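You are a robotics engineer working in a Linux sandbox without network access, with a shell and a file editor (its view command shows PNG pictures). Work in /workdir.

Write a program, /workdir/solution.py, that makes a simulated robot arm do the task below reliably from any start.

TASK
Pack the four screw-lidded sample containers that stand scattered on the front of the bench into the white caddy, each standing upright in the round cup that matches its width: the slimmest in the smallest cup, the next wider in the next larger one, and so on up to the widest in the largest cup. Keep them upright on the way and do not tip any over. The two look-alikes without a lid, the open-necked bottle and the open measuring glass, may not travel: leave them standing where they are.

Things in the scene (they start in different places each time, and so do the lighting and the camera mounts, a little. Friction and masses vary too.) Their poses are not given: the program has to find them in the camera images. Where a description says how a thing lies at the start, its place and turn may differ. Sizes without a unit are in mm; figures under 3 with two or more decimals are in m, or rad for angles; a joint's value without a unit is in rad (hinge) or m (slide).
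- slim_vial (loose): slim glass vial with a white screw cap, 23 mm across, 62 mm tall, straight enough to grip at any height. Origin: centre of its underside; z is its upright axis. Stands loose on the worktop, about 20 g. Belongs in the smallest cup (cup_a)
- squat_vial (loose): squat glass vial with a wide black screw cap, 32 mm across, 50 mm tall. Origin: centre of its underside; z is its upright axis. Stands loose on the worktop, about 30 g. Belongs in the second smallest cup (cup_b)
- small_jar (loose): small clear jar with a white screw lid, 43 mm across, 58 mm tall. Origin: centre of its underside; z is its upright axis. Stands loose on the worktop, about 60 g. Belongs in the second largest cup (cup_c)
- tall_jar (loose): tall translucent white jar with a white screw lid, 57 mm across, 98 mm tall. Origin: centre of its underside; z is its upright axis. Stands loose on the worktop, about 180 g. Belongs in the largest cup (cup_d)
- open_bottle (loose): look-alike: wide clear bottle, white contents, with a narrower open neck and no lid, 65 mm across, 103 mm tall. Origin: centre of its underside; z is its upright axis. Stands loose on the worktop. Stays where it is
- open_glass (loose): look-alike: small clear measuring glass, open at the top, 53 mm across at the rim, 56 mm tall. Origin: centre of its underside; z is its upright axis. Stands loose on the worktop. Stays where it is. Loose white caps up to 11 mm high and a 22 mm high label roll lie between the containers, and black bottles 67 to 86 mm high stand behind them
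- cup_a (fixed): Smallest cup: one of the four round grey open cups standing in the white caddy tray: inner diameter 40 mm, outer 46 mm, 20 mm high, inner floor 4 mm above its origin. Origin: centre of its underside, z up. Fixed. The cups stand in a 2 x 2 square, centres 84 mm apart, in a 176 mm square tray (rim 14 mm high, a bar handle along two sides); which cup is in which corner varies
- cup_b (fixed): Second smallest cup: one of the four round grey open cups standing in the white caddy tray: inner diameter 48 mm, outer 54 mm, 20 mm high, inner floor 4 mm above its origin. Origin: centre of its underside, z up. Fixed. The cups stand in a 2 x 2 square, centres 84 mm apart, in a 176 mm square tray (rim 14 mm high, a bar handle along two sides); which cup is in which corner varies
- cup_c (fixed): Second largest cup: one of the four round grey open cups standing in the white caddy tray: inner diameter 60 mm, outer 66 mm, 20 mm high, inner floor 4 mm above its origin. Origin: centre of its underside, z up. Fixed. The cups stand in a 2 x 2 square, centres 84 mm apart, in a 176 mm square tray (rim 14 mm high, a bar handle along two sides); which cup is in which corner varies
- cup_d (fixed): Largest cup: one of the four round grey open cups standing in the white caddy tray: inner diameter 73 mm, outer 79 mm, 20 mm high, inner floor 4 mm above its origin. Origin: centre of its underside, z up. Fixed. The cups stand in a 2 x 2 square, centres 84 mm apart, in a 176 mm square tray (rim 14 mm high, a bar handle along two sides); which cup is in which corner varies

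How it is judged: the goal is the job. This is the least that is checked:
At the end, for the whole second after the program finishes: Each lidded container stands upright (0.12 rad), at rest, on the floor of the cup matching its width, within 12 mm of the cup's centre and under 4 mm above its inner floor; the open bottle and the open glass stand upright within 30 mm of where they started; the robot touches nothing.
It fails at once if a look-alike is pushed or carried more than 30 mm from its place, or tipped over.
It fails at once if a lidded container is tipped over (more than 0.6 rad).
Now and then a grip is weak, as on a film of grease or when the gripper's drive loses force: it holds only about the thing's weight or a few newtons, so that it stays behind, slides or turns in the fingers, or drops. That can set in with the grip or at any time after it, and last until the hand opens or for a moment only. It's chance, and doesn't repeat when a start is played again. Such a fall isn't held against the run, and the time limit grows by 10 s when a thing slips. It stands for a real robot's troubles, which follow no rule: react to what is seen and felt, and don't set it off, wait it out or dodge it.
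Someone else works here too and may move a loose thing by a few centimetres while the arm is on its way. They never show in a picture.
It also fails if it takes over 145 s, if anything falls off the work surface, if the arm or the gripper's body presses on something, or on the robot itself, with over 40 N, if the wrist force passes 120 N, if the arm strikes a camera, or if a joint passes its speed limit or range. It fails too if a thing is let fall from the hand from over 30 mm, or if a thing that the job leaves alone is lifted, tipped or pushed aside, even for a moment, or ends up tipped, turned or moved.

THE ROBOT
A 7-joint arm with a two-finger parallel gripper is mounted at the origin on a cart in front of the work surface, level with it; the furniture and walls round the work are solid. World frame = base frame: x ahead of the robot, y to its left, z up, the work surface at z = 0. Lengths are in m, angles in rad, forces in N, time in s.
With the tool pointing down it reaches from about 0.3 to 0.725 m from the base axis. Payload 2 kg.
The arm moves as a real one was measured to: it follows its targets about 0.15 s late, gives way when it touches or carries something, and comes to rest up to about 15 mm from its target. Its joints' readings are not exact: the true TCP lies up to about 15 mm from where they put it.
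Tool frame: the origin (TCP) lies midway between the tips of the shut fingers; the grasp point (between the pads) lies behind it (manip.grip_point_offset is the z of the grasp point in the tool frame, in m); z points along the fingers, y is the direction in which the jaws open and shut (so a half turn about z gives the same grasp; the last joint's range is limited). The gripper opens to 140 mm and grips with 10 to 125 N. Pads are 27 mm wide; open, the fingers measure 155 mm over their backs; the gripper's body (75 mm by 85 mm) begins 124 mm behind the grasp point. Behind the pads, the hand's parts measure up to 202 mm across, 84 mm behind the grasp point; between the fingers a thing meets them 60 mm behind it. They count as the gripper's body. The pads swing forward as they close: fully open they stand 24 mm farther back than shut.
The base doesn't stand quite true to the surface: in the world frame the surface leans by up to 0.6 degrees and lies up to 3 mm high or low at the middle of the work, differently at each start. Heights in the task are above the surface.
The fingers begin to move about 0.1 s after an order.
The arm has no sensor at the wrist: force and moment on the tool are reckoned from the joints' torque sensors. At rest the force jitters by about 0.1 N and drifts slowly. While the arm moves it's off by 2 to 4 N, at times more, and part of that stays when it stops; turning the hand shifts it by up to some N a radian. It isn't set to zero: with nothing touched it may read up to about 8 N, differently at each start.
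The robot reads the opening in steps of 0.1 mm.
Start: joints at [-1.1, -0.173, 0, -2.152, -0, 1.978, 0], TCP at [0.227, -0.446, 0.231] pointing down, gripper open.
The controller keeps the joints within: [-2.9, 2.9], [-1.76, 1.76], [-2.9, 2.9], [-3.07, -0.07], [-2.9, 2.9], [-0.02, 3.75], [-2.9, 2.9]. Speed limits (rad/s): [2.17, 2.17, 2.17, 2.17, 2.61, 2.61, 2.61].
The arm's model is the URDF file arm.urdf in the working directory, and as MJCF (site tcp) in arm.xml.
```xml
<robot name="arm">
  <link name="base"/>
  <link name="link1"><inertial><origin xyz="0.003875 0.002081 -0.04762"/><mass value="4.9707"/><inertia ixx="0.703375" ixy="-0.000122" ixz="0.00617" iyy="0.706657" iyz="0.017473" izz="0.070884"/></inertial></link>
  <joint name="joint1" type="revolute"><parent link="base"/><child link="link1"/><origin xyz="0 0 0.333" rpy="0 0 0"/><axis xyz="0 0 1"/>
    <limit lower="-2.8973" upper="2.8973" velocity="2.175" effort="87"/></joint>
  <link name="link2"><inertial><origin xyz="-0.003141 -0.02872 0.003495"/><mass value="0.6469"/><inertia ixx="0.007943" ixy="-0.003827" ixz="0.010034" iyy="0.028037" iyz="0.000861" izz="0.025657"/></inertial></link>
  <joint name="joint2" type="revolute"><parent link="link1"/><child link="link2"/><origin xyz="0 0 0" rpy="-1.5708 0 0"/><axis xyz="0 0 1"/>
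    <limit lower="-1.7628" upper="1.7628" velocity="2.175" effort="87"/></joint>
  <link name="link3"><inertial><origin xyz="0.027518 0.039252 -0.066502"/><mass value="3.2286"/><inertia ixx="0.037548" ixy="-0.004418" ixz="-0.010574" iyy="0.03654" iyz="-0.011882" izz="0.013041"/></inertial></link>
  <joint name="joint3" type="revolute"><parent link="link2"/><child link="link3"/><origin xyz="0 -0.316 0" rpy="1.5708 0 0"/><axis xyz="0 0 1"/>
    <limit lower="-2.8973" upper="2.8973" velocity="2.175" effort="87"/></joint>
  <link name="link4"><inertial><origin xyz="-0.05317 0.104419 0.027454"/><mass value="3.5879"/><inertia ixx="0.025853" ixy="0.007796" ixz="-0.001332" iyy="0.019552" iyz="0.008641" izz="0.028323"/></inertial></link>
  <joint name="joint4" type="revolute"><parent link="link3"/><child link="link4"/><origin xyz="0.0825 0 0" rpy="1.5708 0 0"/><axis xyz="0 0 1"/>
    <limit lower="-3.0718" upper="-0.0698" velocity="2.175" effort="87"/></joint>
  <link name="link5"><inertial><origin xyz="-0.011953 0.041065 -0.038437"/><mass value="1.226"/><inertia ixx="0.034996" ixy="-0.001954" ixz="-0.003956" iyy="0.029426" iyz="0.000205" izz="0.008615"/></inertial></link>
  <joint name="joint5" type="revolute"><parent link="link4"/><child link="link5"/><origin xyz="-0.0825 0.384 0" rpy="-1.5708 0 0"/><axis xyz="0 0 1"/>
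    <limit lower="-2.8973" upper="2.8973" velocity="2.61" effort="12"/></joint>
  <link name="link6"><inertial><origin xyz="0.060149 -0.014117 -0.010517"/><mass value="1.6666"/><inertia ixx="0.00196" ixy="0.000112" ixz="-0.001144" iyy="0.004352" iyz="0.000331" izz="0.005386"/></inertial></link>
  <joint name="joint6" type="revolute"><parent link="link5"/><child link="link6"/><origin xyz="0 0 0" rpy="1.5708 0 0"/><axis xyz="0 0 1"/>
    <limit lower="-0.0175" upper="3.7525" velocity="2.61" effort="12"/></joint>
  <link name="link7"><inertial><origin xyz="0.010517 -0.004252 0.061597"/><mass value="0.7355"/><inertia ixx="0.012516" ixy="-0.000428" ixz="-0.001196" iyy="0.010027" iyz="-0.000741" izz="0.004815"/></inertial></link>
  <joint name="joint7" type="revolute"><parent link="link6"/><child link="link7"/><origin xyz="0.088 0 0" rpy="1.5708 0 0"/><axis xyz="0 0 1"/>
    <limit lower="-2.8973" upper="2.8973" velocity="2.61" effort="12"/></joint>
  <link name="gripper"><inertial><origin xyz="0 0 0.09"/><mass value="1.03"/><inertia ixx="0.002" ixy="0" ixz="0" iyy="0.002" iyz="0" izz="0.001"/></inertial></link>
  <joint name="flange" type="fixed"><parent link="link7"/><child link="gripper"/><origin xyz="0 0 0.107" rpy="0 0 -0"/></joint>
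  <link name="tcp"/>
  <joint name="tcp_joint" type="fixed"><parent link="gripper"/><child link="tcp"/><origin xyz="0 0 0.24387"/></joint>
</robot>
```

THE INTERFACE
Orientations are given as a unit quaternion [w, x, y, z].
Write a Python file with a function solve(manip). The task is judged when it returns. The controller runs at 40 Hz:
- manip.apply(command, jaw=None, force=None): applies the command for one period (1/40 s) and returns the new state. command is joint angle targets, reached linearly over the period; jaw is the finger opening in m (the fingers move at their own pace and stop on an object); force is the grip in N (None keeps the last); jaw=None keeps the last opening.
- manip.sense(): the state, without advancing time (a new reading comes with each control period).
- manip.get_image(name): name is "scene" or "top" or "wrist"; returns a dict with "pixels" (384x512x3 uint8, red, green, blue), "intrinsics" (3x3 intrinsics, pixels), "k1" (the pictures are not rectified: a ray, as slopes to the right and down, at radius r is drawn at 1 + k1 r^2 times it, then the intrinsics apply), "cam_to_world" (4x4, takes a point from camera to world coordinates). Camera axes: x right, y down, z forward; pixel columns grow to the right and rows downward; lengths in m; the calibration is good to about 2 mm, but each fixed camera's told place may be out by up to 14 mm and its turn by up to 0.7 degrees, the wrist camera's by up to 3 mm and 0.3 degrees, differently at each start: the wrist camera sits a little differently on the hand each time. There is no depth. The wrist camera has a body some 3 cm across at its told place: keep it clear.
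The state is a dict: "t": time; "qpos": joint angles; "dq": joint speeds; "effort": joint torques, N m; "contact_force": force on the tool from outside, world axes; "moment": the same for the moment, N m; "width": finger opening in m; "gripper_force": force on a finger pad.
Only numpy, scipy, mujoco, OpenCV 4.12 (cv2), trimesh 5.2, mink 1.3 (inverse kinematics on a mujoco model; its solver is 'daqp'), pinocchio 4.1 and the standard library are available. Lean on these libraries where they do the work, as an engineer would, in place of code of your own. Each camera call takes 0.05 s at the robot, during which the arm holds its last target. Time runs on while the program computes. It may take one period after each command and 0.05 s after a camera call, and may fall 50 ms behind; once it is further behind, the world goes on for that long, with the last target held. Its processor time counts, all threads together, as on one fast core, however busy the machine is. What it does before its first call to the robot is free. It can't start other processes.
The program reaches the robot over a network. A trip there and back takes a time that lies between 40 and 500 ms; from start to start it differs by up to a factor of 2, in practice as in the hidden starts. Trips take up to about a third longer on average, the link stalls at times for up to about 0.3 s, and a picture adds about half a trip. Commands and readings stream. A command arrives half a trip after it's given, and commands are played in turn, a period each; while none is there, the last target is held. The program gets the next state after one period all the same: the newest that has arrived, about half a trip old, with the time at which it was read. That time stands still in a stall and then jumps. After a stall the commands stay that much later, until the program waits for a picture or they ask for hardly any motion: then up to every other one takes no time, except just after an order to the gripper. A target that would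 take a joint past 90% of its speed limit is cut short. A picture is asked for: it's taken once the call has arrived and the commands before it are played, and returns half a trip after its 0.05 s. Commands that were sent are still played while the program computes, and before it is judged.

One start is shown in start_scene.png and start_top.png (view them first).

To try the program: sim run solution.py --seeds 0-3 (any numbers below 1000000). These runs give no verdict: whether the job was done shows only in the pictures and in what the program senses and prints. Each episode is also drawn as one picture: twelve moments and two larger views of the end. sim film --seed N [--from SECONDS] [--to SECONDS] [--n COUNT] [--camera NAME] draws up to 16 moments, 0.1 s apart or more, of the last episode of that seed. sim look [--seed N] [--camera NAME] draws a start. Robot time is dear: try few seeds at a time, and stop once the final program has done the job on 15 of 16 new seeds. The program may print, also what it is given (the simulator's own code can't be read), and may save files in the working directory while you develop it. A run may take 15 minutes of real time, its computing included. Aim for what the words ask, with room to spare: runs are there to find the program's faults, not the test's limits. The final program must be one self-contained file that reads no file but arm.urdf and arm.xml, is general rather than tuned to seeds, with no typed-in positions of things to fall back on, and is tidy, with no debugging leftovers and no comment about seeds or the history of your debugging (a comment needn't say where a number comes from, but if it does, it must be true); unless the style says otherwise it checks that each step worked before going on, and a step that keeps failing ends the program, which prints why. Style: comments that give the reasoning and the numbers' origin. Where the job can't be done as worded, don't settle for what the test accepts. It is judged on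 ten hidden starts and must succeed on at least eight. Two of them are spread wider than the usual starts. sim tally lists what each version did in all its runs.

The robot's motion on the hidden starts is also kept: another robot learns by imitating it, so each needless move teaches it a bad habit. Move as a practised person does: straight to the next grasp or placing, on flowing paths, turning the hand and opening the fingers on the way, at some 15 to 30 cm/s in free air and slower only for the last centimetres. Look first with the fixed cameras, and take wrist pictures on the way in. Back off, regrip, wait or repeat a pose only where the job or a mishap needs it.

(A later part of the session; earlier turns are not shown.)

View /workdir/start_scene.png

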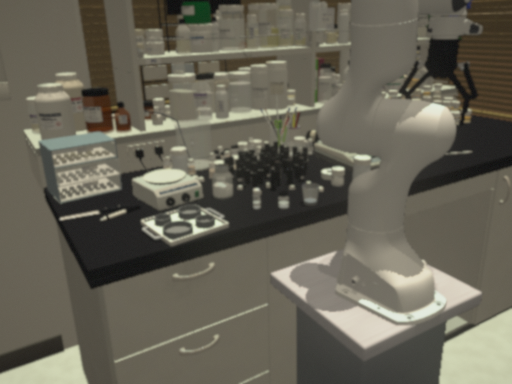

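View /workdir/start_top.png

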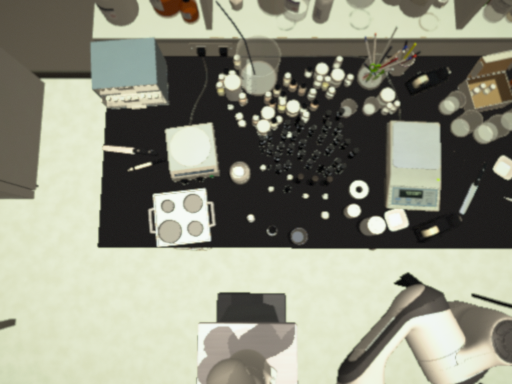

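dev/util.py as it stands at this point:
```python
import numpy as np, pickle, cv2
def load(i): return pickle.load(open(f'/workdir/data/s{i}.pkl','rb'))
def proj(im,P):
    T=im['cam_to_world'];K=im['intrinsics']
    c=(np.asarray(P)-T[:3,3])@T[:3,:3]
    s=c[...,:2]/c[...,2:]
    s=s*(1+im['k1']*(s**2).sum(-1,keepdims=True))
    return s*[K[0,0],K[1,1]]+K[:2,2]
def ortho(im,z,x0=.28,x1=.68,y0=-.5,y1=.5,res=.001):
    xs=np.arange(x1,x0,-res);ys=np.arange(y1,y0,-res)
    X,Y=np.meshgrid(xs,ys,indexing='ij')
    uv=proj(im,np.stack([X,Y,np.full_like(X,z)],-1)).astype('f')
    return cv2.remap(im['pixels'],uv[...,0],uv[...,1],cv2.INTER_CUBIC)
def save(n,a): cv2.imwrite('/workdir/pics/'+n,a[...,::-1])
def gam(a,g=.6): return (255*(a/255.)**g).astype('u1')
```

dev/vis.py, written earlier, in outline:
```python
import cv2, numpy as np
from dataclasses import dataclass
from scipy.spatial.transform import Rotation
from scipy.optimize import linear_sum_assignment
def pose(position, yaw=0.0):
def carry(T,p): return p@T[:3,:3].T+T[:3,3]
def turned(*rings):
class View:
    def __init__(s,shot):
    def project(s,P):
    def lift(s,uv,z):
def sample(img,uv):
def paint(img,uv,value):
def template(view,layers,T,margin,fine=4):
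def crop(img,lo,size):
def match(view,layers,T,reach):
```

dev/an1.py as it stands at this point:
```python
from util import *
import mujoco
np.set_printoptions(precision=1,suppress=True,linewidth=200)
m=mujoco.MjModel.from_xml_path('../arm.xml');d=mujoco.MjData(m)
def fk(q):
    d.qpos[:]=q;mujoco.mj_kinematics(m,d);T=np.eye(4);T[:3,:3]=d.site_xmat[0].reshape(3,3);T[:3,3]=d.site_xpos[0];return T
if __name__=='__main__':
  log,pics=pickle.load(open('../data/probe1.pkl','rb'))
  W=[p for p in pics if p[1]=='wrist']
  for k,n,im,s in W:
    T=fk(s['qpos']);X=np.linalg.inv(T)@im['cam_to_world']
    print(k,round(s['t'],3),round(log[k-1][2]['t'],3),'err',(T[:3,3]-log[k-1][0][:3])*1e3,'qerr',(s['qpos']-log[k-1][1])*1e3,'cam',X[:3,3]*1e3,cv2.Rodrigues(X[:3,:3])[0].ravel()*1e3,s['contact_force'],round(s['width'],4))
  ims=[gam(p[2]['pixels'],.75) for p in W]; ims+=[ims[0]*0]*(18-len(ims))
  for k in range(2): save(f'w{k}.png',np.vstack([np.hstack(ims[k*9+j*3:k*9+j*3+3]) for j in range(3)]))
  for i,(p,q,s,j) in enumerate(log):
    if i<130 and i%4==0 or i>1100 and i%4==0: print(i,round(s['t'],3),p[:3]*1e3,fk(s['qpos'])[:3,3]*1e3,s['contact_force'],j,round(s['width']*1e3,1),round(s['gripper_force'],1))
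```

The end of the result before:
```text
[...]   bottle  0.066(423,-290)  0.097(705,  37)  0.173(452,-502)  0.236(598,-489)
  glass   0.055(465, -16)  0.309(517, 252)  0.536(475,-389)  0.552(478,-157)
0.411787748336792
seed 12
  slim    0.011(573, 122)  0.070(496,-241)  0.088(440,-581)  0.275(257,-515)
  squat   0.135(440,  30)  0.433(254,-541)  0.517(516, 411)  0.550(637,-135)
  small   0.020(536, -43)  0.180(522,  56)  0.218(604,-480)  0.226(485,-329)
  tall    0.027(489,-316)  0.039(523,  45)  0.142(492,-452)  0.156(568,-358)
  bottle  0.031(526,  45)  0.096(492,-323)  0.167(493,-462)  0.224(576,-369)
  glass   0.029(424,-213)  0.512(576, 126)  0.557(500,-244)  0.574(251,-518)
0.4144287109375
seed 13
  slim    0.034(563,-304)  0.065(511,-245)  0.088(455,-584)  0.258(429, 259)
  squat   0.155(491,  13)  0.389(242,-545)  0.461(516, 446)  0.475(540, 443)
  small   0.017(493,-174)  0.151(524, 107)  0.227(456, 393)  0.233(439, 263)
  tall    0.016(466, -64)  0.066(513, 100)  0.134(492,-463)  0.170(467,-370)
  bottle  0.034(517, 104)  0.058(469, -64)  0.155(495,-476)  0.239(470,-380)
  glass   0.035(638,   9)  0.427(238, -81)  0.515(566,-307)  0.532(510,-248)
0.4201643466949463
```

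```bash
cd /workdir/dev; cat >> vis.py <<'EOF'

def hull_edges(view,points,T,spacing=3.):
    uv=view.project(carry(T,points))
    idx=cv2.convexHull(uv.astype(np.float32),clockwise=False,returnPoints=False)[:,0]
    idx=np.r_[idx,idx[0]];ring=uv[idx]
    arc=np.r_[0,np.cumsum(np.linalg.norm(np.diff(ring,axis=0),axis=1))]
    at=np.linspace(0,arc[-1],int(np.clip(arc[-1]/spacing,24,120)),endpoint=False)
    both=np.stack([np.interp(at,arc,c) for c in np.c_[points[idx],ring].T],1)
    t=np.roll(both[:,3:],-1,0)-np.roll(both[:,3:],1,0)
    n=np.c_[t[:,1],-t[:,0]]/np.linalg.norm(t,axis=1)[:,None]
    return both[:,:3],both[:,3:],n,ring.astype(np.float32)
def depth_in(ring,uv): return np.array([cv2.pointPolygonTest(ring,(float(u),float(v)),True) for u,v in uv])
def container_edges(view,layers,T):
    bright=np.concatenate([p for p,s in layers if s>0]);dark=[p for p,s in layers if s==0]
    P,uv,n,ring=hull_edges(view,bright,T)
    if dark:
        P2,uv2,n2,ring2=hull_edges(view,dark[0],T)
        a=depth_in(ring2,uv)<-2;b=depth_in(ring,uv2)>2
        return np.r_[P[a],P2[b]],np.r_[n[a],-n2[b]]
    return P,n
def measure(view,img,uv,n,reach):
    s=np.arange(-reach-1,reach+1.01,.5)
    prof=sample(img,uv[:,None]+n[:,None]*s[:,None])
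    g=prof[:,:-4]-prof[:,4:];s=s[2:-2]
    k=np.clip(np.argmax(g*(1-.3*(s/reach)**2),1),1,len(s)-2);i=np.arange(len(k))
    a,b,c=g[i,k-1],g[i,k],g[i,k+1]
    off=s[k]+.25*np.clip((c-a)/np.maximum(2*b-a-c,1e-6),-2,2)
    return off,b
EOF
cat > cal.py <<'EOF'
from util import *
from vis import *
import glob
from scipy.optimize import least_squares
np.set_printoptions(precision=1,suppress=True,linewidth=200)
def sat(v): 
    return np.clip((v.gray-v.bench)/(v.bench*0+70),-.2,1).astype('f')
def fit(view,layers,T,sig):
    T=T.copy();T0=T.copy();img=sat(view)
    for reach in (8,5,3,2):
        P,n=container_edges(view,layers,T);W=carry(T,P);uv=view.project(W)
        off,st=measure(view,img,uv,n,reach);ok=st>.3
        J=np.stack([((view.project(W+e*1e-4)-uv)*n).sum(1)/1e-4 for e in np.eye(3)],1)
        x=np.zeros(3)
        for _ in range(4):
            w=ok/(1+((off-J@x)/(reach/4))**2)
            x=np.linalg.solve((J.T*w)@J+np.diag(1/sig**2),(J.T*w)@off+(T0[:3,3]-T[:3,3])/sig**2)
        T[:3,3]+=x
    r=off-J@x
    return T,(ok&(abs(r)<1)).mean(),uv+n*off[:,None],ok,uv+n*(J@x)[:,None]
if __name__=='__main__':
  data=[];tiles=[]
  for f in ['../data/probe1.pkl','../data/probe3.pkl']+sorted(glob.glob('../data/probe2_*')):
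    log,pics=pickle.load(open(f,'rb'));top=View(pics[0][2]);print(f)
    for k in ('slim','squat','small','tall'):
        c=[c for c in survey(top,KINDS[k]) if c[1][0]>.35];p=c[0][1]
        for j,(kk,n,im,s) in enumerate(pics):
            if n!='wrist' or ('probe1' in f and kk>1060):continue
            v=View(im);uv=v.project(p+[0,0,.03]);v.tone=np.clip(sat(v),0,1)
            if not(40<uv[0]<470 and 30<uv[1]<(300 if 'probe3' in f else 215)):continue
            r=match(v,[(a,float(b>0)) for a,b in KINDS[k]],pose(p),.03)
            if not r: continue
            T,q,e,ok,m=fit(v,KINDS[k],pose(r[0][1]),np.array([1,1,.02]))
            print(k,j,round(r[0][0],2),T[:3,3]*1e3,round(q,2))
            if q>.6: data.append((f,k,im,T))
            if 'probe3' in f or len(tiles)<24:
              c=uv.astype(int)-60;a=cv2.resize(crop(gam(im['pixels']),c,(120,120)),(360,360),interpolation=cv2.INTER_CUBIC)
              for x in m: cv2.circle(a,tuple(((x-c+.5)*3).astype(int)),1,(255,0,0),-1)
              tiles.append(a)
  pickle.dump(data,open('../data/cal.pkl','wb'))
  tiles=tiles[-20:];save('z.png',np.vstack([np.hstack(tiles[i*5:i*5+5]) for i in range(4)]))
EOF
python cal.py
```

View /workdir/pics/z.png

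```text
../data/probe1.pkl
slim 2 0.03 [ 432.8 -196.1    9.3] 0.95
slim 3 0.03 [ 432.9 -195.9    8.3] 0.95
slim 4 0.04 [ 437.2 -190.9    1.3] 0.95
slim 5 0.07 [ 437.3 -190.9    5.8] 0.86
slim 10 0.11 [ 436.2 -189.8   13.6] 0.88
slim 11 0.12 [ 436.8 -188.7   10.3] 0.7
slim 12 0.12 [ 437.5 -187.1   16.6] 1.0
slim 14 0.12 [ 436.8 -188.6   10.7] 0.75
slim 15 0.16 [ 437.7 -185.9   10.7] 0.65
squat 4 0.11 [443.  -87.8  10.5] 0.73
squat 5 0.19 [443.2 -87.1  15.2] 0.88
squat 6 0.14 [444.2 -86.2  15.1] 0.88
squat 10 0.53 [443.2 -86.6  11. ] 0.55
squat 11 0.36 [443.5 -85.    9.8] 0.54
squat 13 0.22 [442.4 -88.6  14.7] 0.67
squat 14 0.37 [443.5 -85.1   9.2] 0.57
squat 15 0.41 [444.  -82.9   9.3] 0.48
small 7 0.07 [ 529.8 -123.7    8.4] 0.93
small 10 0.03 [ 528.7 -123.7    7.6] 0.85
small 11 0.03 [ 529.1 -121.8    7. ] 0.84
small 12 0.06 [ 527.3 -122.1   13.1] 0.89
small 13 0.04 [ 527.4 -124.8    5.8] 0.92
small 14 0.03 [ 529.4 -121.9    6.3] 0.84
tall 3 0.02 [ 481.3 -337.8    5.2] 0.83
../data/probe3.pkl
slim 2 0.4 [515.3 -88.8  17.8] 1.0
slim 5 0.02 [531.  -74.1  12.3] 0.98
slim 6 0.02 [530.3 -73.   16.1] 1.0
squat 3 0.04 [ 514.5 -321.    13.8] 0.82
squat 4 0.07 [ 516.7 -329.2   10.3] 0.8
squat 5 0.12 [ 517.1 -330.6   12.2] 0.85
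squat 6 0.23 [ 516.1 -345.2    8.8] 0.7
small 2 0.2 [444.  -47.3   7.1] 1.0
small 5 0.11 [456.3 -33.4  10.8] 0.9
small 6 0.2 [455.3 -31.7  14.1] 0.56
tall 2 0.19 [ 460.4 -195.2    2.7] 0.86
tall 4 0.05 [ 473.9 -184.8   11. ] 0.54
tall 5 0.06 [ 474.5 -182.8   13.8] 0.52
tall 6 0.06 [ 474.2 -177.6   18.3] 0.64
../data/probe2_179.pkl
squat 2 0.14 [ 475.1 -181.8   12.4] 0.79
squat 3 0.15 [ 476.4 -179.2    9.2] 0.92
small 2 0.03 [470.6 -67.4   7.2] 1.0
tall 4 0.01 [542.4  -7.5   1.2] 1.0
tall 5 0.01 [542.6  -5.3   0.8] 1.0
../data/probe2_276.pkl
slim 4 0.08 [476.6  26.3  11.9] 0.97
slim 5 0.07 [493.3  18.6  12.3] 0.95
slim 8 0.13 [495.5  14.9  -1.6] 0.63
squat 4 0.13 [524.4  73.6   9.9] 0.74
squat 5 0.1 [524.4  75.8   8.5] 0.83
small 2 0.05 [ 437.8 -412.1    6.3] 0.98
small 3 0.05 [ 439.7 -410.7    4.8] 1.0
tall 2 0.02 [ 467.5 -181.7    2.6] 0.95
tall 3 0.03 [ 468.8 -179.7    1.2] 0.89
../data/probe2_929.pkl
slim 4 0.05 [529.9   8.8  16.1] 1.0
slim 5 0.07 [529.9  11.2  11.2] 1.0
squat 2 0.11 [486.7 -81.    7.3] 0.76
squat 3 0.15 [487.6 -78.2   5. ] 0.76
small 4 0.02 [456.3   0.6   8.7] 0.93
small 5 0.02 [456.3   2.5   7.1] 0.87
```

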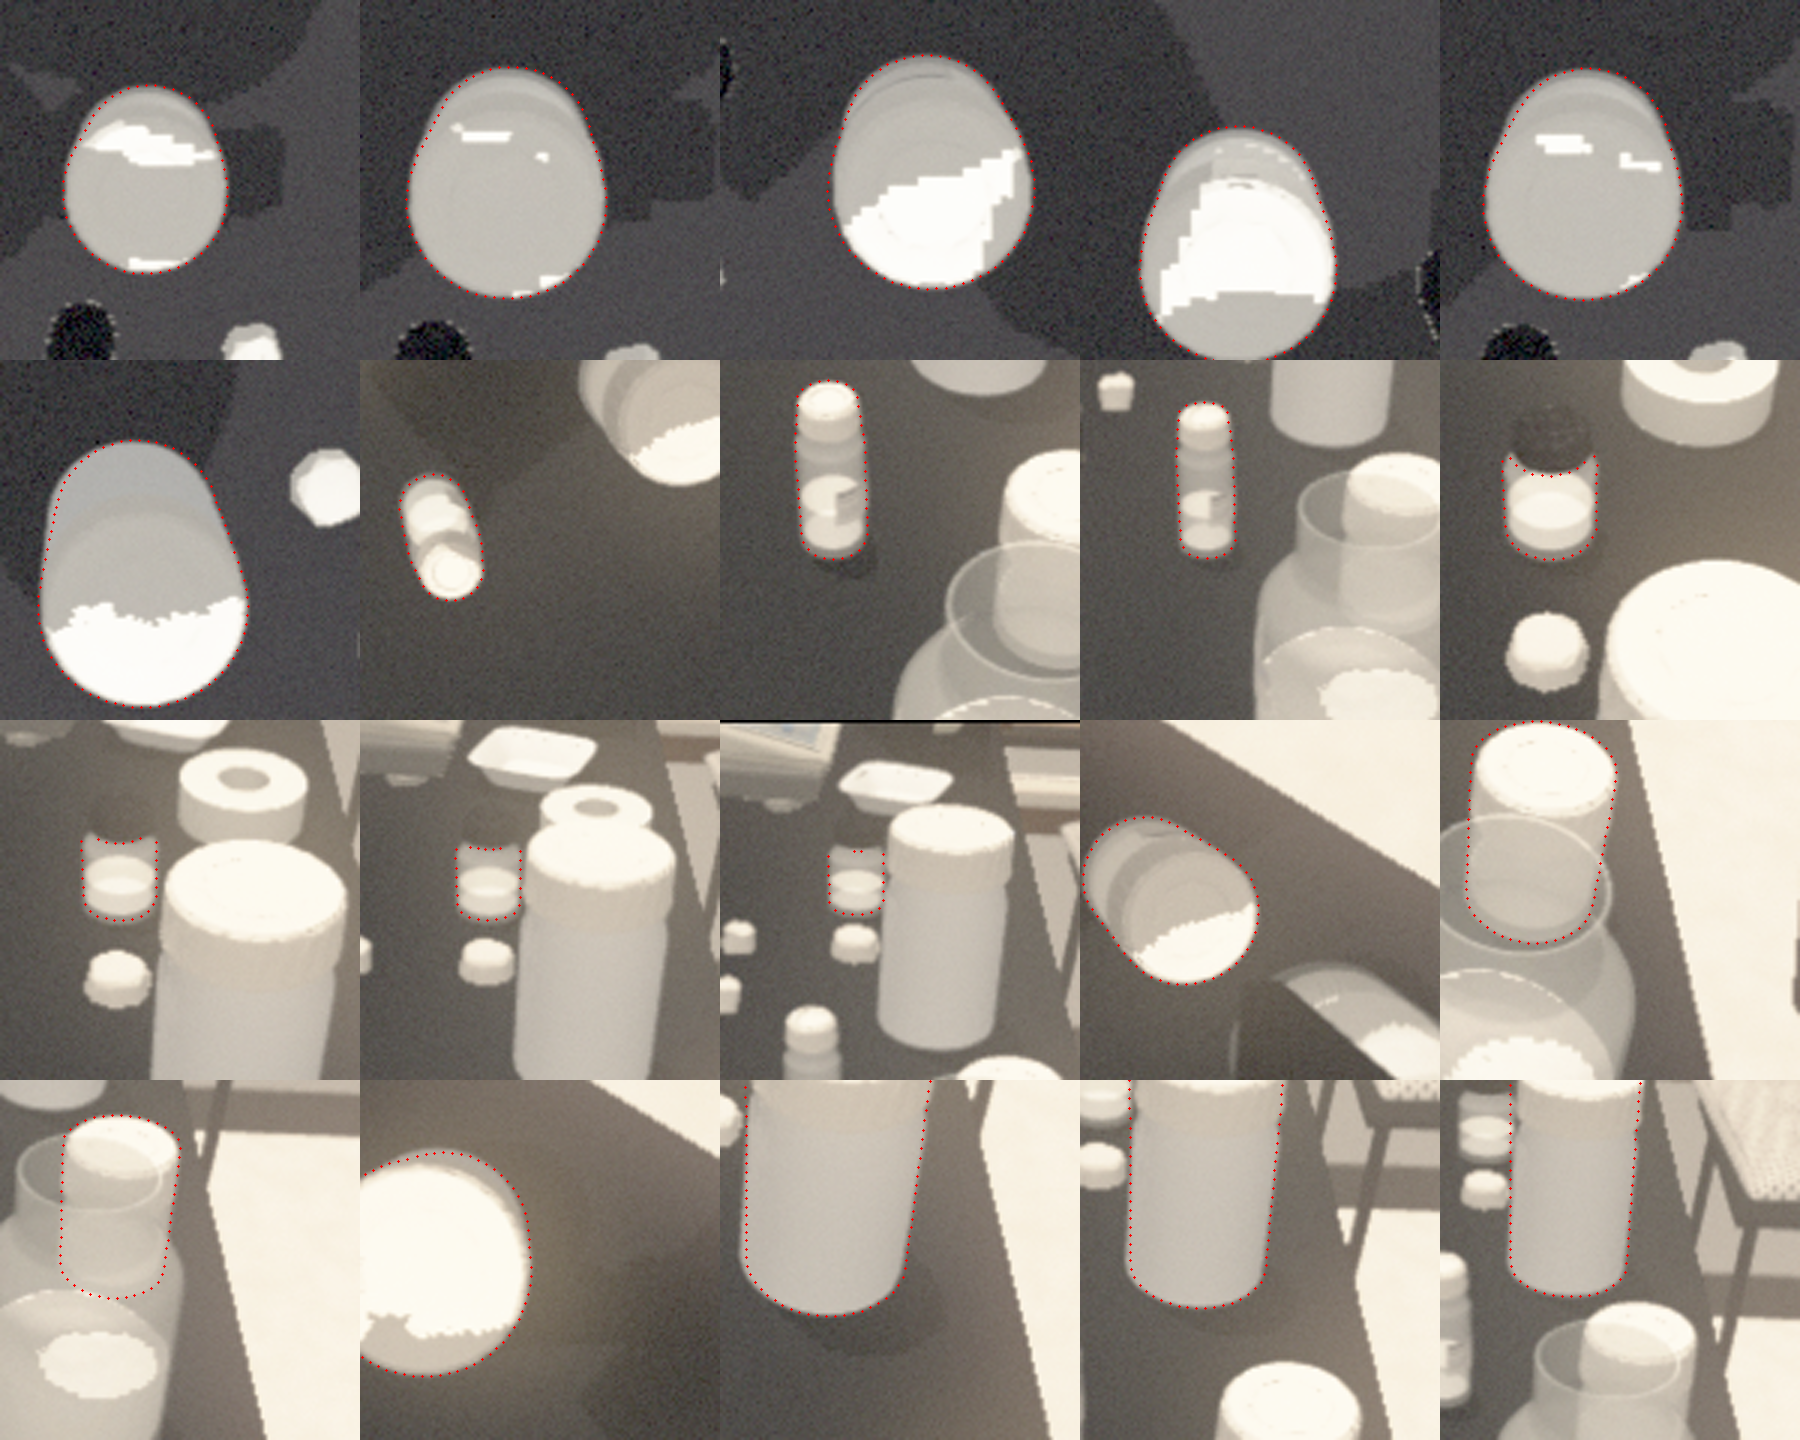

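```bash
cd /workdir/dev; python -c "
from util import *
import glob
r=[]
for f in sorted(glob.glob('../data/probe2_*')):
    log,pics=pickle.load(open(f,'rb'));r+=[pics[7][2]['pixels'],pics[8][2]['pixels']]
r=[cv2.resize(a,None,fx=1.6,fy=1.6,interpolation=cv2.INTER_CUBIC) for a in r]
save('z.png',np.vstack([np.hstack(r[i*2:i*2+2]) for i in range(3)]))
"
```

View /workdir/pics/z.png

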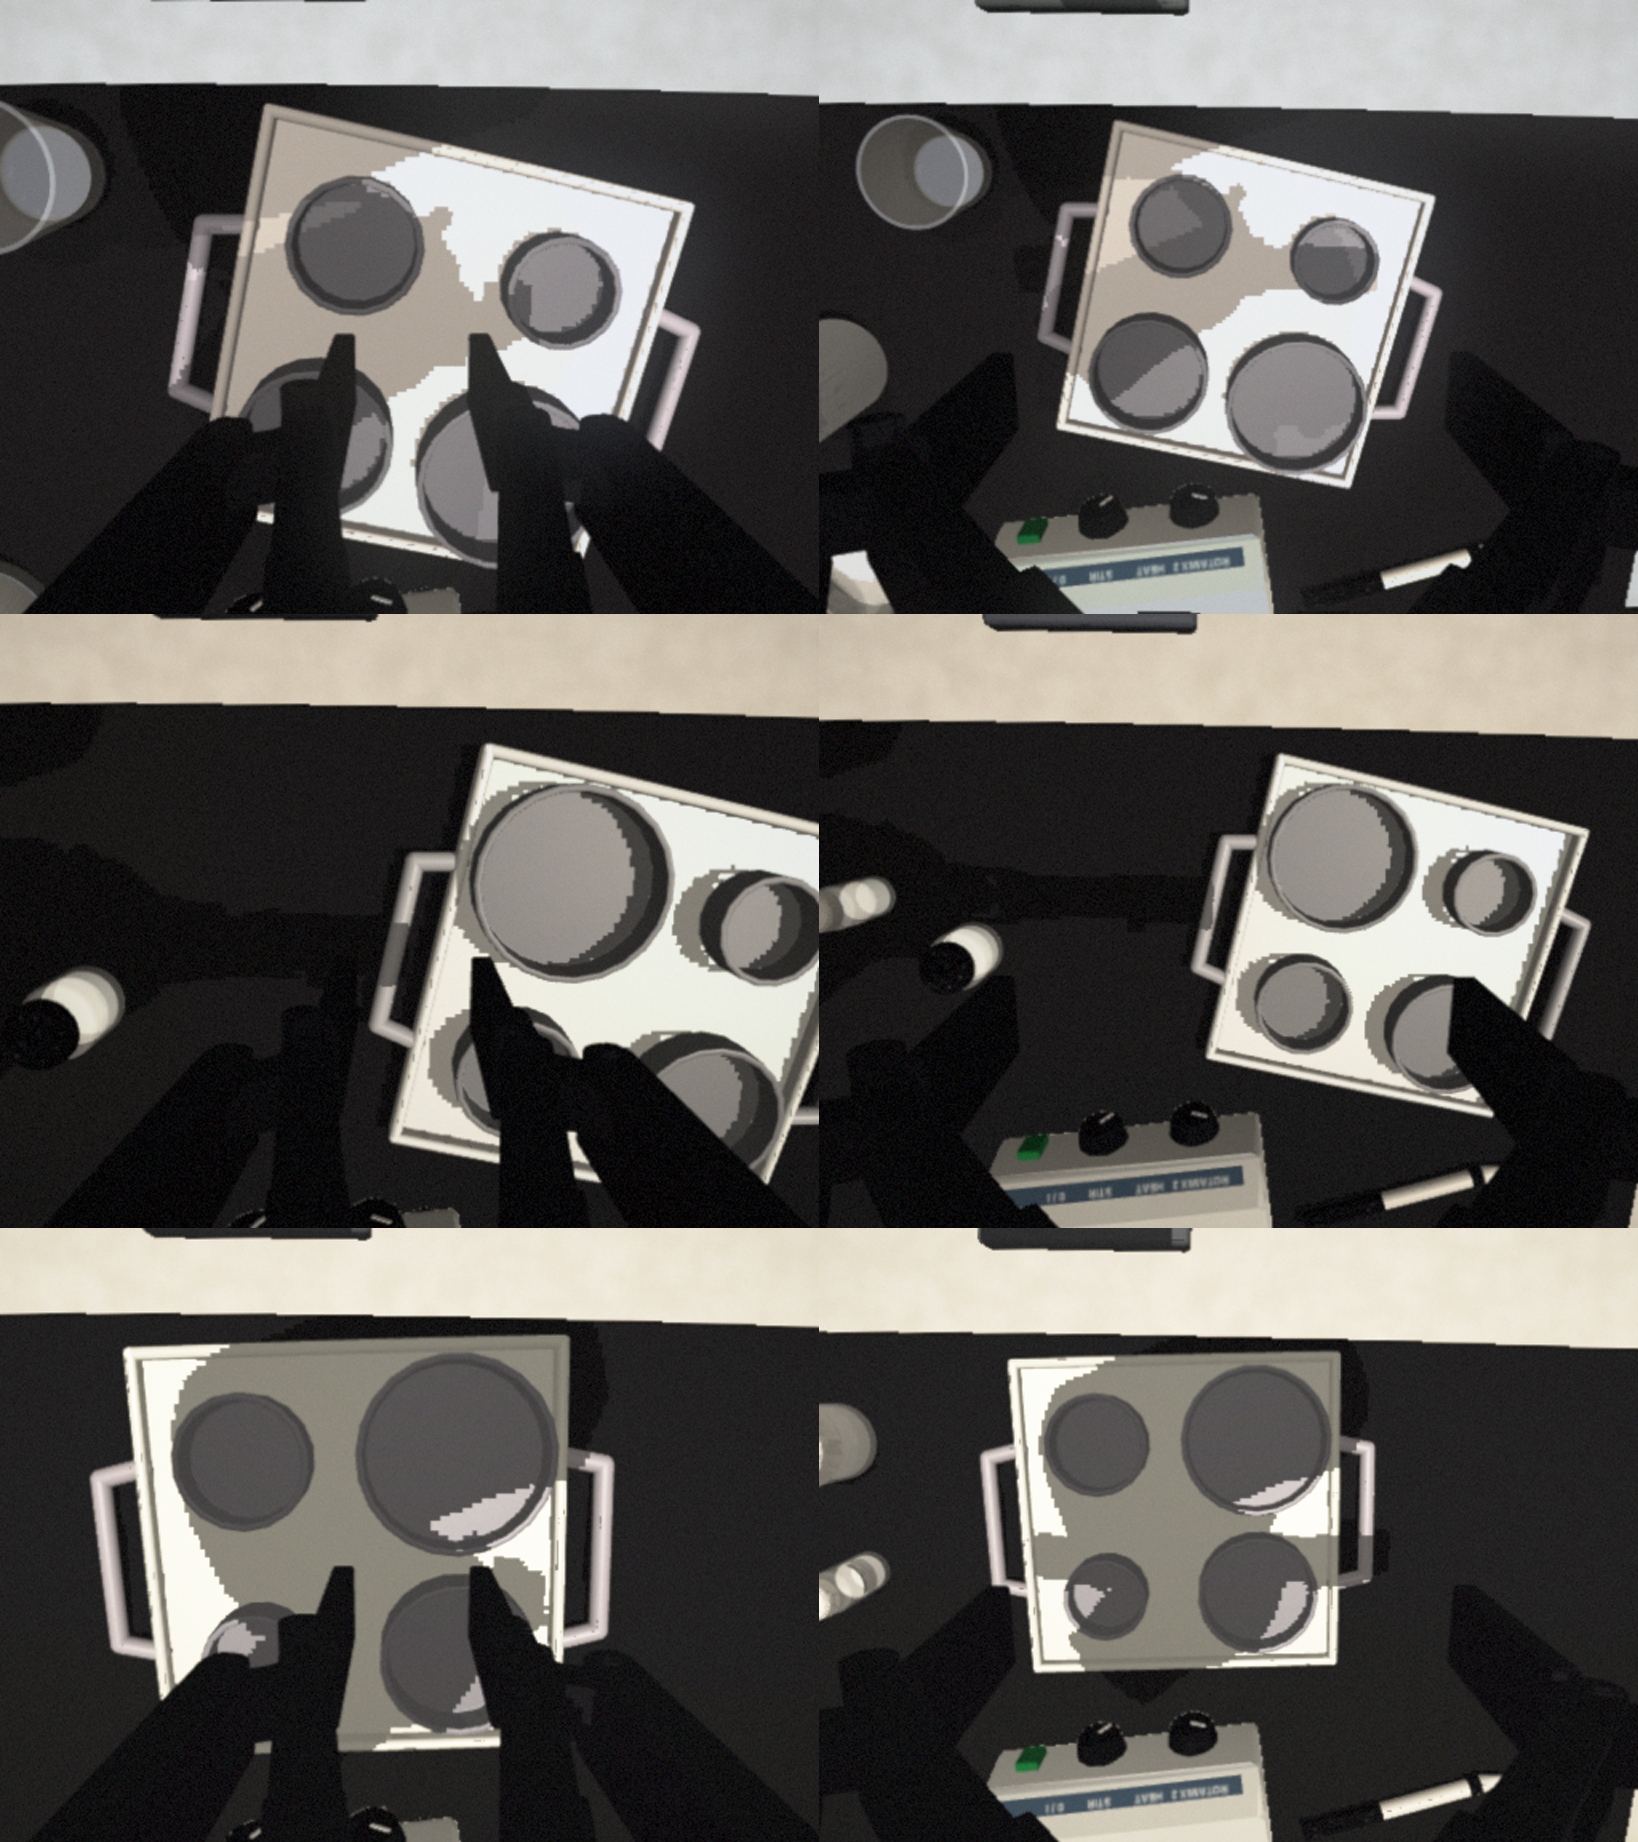

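```bash
cd /workdir/dev; cat >> vis.py <<'EOF'
def measure(view,uv,n,reach):
    s=np.arange(-reach-3,reach+3.01,.5)
    prof=sample(view.gray,uv[:,None]+n[:,None]*s[:,None])
    lg=np.log(prof+20);g=(lg[:,:-4]-lg[:,4:])[:,4:-4];sc=s[6:-6]
    k=np.argmax(g*(1-.3*(sc/reach)**2),1);off=sc[k];st=g[np.arange(len(k)),k]
    drop=np.maximum(prof[:,:-1]-prof[:,1:],0)+1e-6;mid=s[:-1]+.25
    for _ in range(3):
        w=drop*np.clip(2-abs(mid-off[:,None]),0,1);off=(w*mid).sum(1)/w.sum(1)
    return off,st
CUPR={'slim':23,'squat':27,'small':33,'tall':39.5}
CORN=np.array([[1,1,0],[-1,1,0],[-1,-1,0],[1,-1,0]])*.042
def square(h,*zs): return np.array([[x*h,y*h,z] for z in zs for x,y in((1,1),(-1,1),(-1,-1),(1,-1))])*MM
def caddy_layers(radii): return [(square(88,0,14),1.)]+[(turned((4,r),(24,r))+c,.55) for r,c in zip(radii,CORN)]
def find_caddy(view):
    best=[]
    half=view
    for yaw in np.radians(np.arange(-45,45,6)):
        L=caddy_layers([30]*4)
        best+=[(c,pose(p,yaw)) for c,p in match(view,L,pose([.5,0,0],yaw),.55)[:1]]
    T=min(best,key=lambda c:c[0])[1];yaw=np.arctan2(T[1,0],T[0,0])
    c,T=min([(c,pose(p,y)) for y in yaw+np.radians(np.arange(-4,5,1)) for c,p in match(view,L,pose(T[:3,3],y),.012)[:1]],key=lambda c:c[0])
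    R=list(CUPR.values());S=np.zeros((4,4))
    for i in range(4):
        for j in range(4):
            P,uv,n,_=hull_edges(view,turned((4,R[j]),(24,R[j]))+CORN[i],T)
            S[i,j]=np.mean(np.log(sample(view.gray,(uv+n)[None])/sample(view.gray,(uv-n)[None])))
    _,j=linear_sum_assignment(-S)
    return c,T,[R[a] for a in j],S
EOF
cat > ba.py <<'EOF'
from util import *
from vis import *
import glob,mujoco,time,sys
from an1 import m,d,fk
from scipy.optimize import least_squares
np.set_printoptions(precision=1,suppress=True,linewidth=200)
# shape parameter vectors
SH0={'slim':[10.5,11.5,42,9.5,61],'squat':[15,16,30,13.5,50,37],'small':[19,20.5,42,21.5,57,46],'tall':[26,28,80,28.5,97,85],'caddy':[88,14,4,24,0]}
def parts(k,s,radii=None):
    if k=='caddy': return [square(s[0],0,s[1])]+[turned((s[2],r+s[4]),(s[3],r+s[4]))+c for r,c in zip(radii,CORN)]
    if k=='slim': return [turned((0,s[0]),(2,s[1]),(s[2],s[1]),(s[4],s[3]))]
    if k=='squat': return [turned((0,s[0]),(2,s[1]),(s[2],s[1])),turned((s[5],s[3]),(s[4],s[3]))]
    return [turned((0,s[0]),(3,s[1]),(s[2],s[1]),(s[5],s[3]),(s[4],s[3]))]
def corr(view,pts,T):
    uv=view.project(carry(T,pts));idx=cv2.convexHull(uv.astype('f'),clockwise=False,returnPoints=False)[:,0];idx=np.r_[idx,idx[0]];ring=uv[idx]
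    arc=np.r_[0,np.cumsum(np.linalg.norm(np.diff(ring,axis=0),axis=1))];at=np.linspace(0,arc[-1],60,endpoint=False)
    u=np.interp(at,arc,np.arange(len(arc)));i=u.astype(int);f=(u-i)[:,None];a,b=idx[i],idx[i+1]
    p=view.project(carry(T,pts[a]*(1-f)+pts[b]*f));t=np.roll(p,-1,0)-np.roll(p,1,0);n=np.c_[t[:,1],-t[:,0]]/np.linalg.norm(t,axis=1)[:,None]
    return a,b,f,p,n,ring.astype('f')
def collect(view,k,ps,T,reach):
    C=[corr(view,p,T) for p in ps];out=[]
    for i,(a,b,f,p,n,ring) in enumerate(C):
        keep=(p[:,0]>8)&(p[:,0]<504)&(p[:,1]>8)&(p[:,1]<376)
        if i>0:n=-n
        if k=='squat': keep&=(depth_in(C[1][5],p)<-2) if i==0 else (depth_in(C[0][5],p)>2)
        off,st=measure(view,p,n,reach);keep&=st>.15
        out.append((i,a[keep],b[keep],f[keep],(p+n*off[:,None])[keep],n[keep]))
    return out
def resid(view,ps,T,obs): return np.concatenate([((view.project(carry(T,ps[i][a]*(1-f)+ps[i][b]*f))-e)*n).sum(1) for i,a,b,f,e,n in obs])
def localfit(view,k,ps,T):
    for reach in (14,8,4,2) if k=='caddy' else (5,3,2):
        obs=collect(view,k,ps,T,reach)
        if sum(len(o[1]) for o in obs)<20: return None,None,0
        g=lambda x:T@pose(x[:3]*MM,x[3]*.01*(k=='caddy'))
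        r=least_squares(lambda x:np.r_[resid(view,ps,g(x),obs),x*.05],np.zeros(4),loss='cauchy',f_scale=reach/4);T=g(r.x)
    return T,obs,(abs(r.fun[:-4])<1).sum()
runs=[]
for f in ['../data/probe1.pkl','../data/probe3.pkl']+sorted(glob.glob('../data/probe2_*')):
    log,pics=pickle.load(open(f,'rb'));top=View(pics[0][2]);run=dict(views=[],obj={})
    c,Tc,radii,S=find_caddy(top);run['radii']=radii;print(f,c,radii)
    where={k:pose([c for c in survey(top,KINDS[k]) if c[1][0]>.35][0][1]) for k in CUPR};where['caddy']=Tc
    for j,(kk,n,im,s) in enumerate(pics):
        if n!='wrist' or ('probe1' in f and (kk>1060 or j==2)):continue
        v=View(im);v.tone=np.clip((v.gray-v.bench)/70,0,1);seen={}
        for k,T in where.items():
            if k=='slim' and '276' in f and j<5: continue
            uv=v.project(T[:3,3]+[0,0,.03])
            if not(30<uv[0]<480 and 20<uv[1]<(330 if 'probe3' in f or k=='caddy' else 225)):continue
            L=[(a,float(b>0)) for a,b in KINDS[k]] if k!='caddy' else caddy_layers(radii)[:1]
            r=match(v,L,T,.035)
            if not r: continue
            T=T.copy();T[:3,3]=r[0][1];T,obs,q=localfit(v,k,parts(k,SH0[k],radii),T)
            if q>(120 if k=='caddy' else 36): seen[k]=obs;run['obj'].setdefault(k,T)
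            if k=='caddy' and T is not None:print(j,q,T[:3,3]*1e3)
        d.qpos[:]=s['qpos'];mujoco.mj_kinematics(m,d)
        run['views'].append((v,v.pose.copy(),d.xaxis.copy(),d.xanchor.copy(),seen))
    runs.append(run)
keys=list(SH0);s0=np.concatenate([SH0[k] for k in keys]).astype(float);ns=len(s0);cut=np.cumsum([0]+[len(SH0[k]) for k in keys])
NP=7+6+3+11
def total(x):
    sh={k:(s0+x[:ns])[cut[i]:cut[i+1]] for i,k in enumerate(keys)};qm=x[ns:ns+7];out=[x[:ns]/2,qm/30]
    for r,run in enumerate(runs):
        y=x[ns+7+r*NP:][:NP];dq=(qm+y[:7])*MM;out+=[y[:7]/5,y[7:10]/2,y[10:13]/3.5,y[13:16]/[2,6,6],y[16:]/100]
        M=pose(y[7:10]*MM);M[:3,:3]=Rotation.from_rotvec(y[10:13]*MM).as_matrix()
        B=pose([.5,0,y[13]*MM]);B[:3,:3]=Rotation.from_rotvec([y[14]*MM,y[15]*MM,0]).as_matrix();B=B@pose([-.5,0,0])
        Ts={}
        for i,k in enumerate(keys):
            if k in run['obj']:
                T=run['obj'][k]@pose([y[16+2*i]*MM,y[17+2*i]*MM,0],y[26]*MM*(k=='caddy'));T[2,3]=0;Ts[k]=B@T
        ps={k:parts(k,sh[k],run['radii']) for k in keys}
        for v,T0,ax,an,seen in run['views']:
            E=np.eye(4);E[:3,:3]=Rotation.from_rotvec(dq@ax).as_matrix();E[:3,3]=dq@np.cross(an,ax)
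            X=T0.copy();X[:3,:3]=E[:3,:3]@T0[:3,:3];X[:3,3]+=dq@np.cross(ax,T0[:3,3]-an)
            v.pose=X@M;v.eye=v.pose[:3,3]
            for k,obs in seen.items(): out.append(resid(v,ps[k],Ts[k],obs))
    return np.concatenate(out)
x=np.zeros(ns+7+NP*len(runs));npri=None
for fs in (5,1,.6):
    r=least_squares(total,x,loss='soft_l1',f_scale=fs,max_nfev=8,diff_step=None);x=r.x;print(fs,np.median(abs(r.fun)),np.percentile(abs(r.fun),90))
for i,k in enumerate(keys): print(k,(s0+x[:ns])[cut[i]:cut[i+1]])
print('mean dq',x[ns:ns+7])
for r in range(len(runs)):
    y=x[ns+7+r*NP:][:NP];print('dq',x[ns:ns+7]+y[:7],'mount',y[7:13],'plane',y[13:16])
EOF
time python ba.py
```

```text
../data/probe1.pkl 0.0688095 [27, 33, 39.5, 23]
6 182 [508.8 197.8   3.6]
8 225 [508.8 197.5   9.7]
9 156 [507.7 201.2   8.1]
../data/probe3.pkl 0.08632436 [39.5, 33, 23, 27]
7 216 [519.8 344.4   1.8]
../data/probe2_179.pkl 0.061280627 [39.5, 23, 27, 33]
4 159 [512.1 224.7   0.1]
6 209 [511.8 227.6   5.3]
7 191 [510.9 229.8   4.9]
8 233 [512.3 226.3   4.6]
../data/probe2_276.pkl 0.110665396 [39.5, 23, 27, 33]
../data/probe2_929.pkl 0.045592714 [33, 39.5, 27, 23]
4 146 [498.8 193.2  -7.8]
5 56 [498.6 175.9  -0.4]
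6 203 [497.9 194.3   4. ]
7 29 [455.3 195.1   2.5]
8 248 [498.3 193.2   4.4]
5 0.35510470693396257 1.0265123363483373
1 0.3246285407892222 1.0041501655400824
0.6 0.3109747715185574 1.0098716892774562
slim [10.6 11.2 43.8  9.5 59.9]
squat [11.9 15.3 34.7 13.1 47.3 37.1]
small [21.3 21.2 42.  21.3 54.2 36.8]
tall [26.6 28.4 80.  27.5 96.7 84.8]
caddy [88.  10.3  4.7 20.1 -0.1]
mean dq [-14.5   6.4   4.9  -2.7  23.    2.8 -26.6]
dq [-15.3   8.5   4.5  -3.   23.6   4.  -24.5] mount [-1.4 -2.2  2.2  2.6  4.1  2.4] plane [ 1.5 10.4 -6.1]
dq [-14.1  -2.    5.   -1.8  21.8   1.9 -27.3] mount [ 0.1 -1.2  5.   0.3  0.9 -0.4] plane [2.  6.3 1.6]
dq [-14.4   6.1   5.5  -2.6  23.5   2.7 -24.5] mount [-1.5 -0.1  1.3  0.2  4.1  2.2] plane [1.2 7.1 7.5]
dq [-14.7  10.6 -39.1  -5.1  20.7   2.1 -28.4] mount [  0.9  -0.5  -0.6   3.2 -12.1  -2. ] plane [-0.5  9.2  0. ]
dq [-14.6   5.5  21.2  -1.5  25.7   3.5 -28.7] mount [-2.9  0.7  0.2  0.5  7.8 -0.1] plane [ 0.1 15.5 -1.8]

real	0m56.928s
user	1m11.508s
sys	0m0.233s
```

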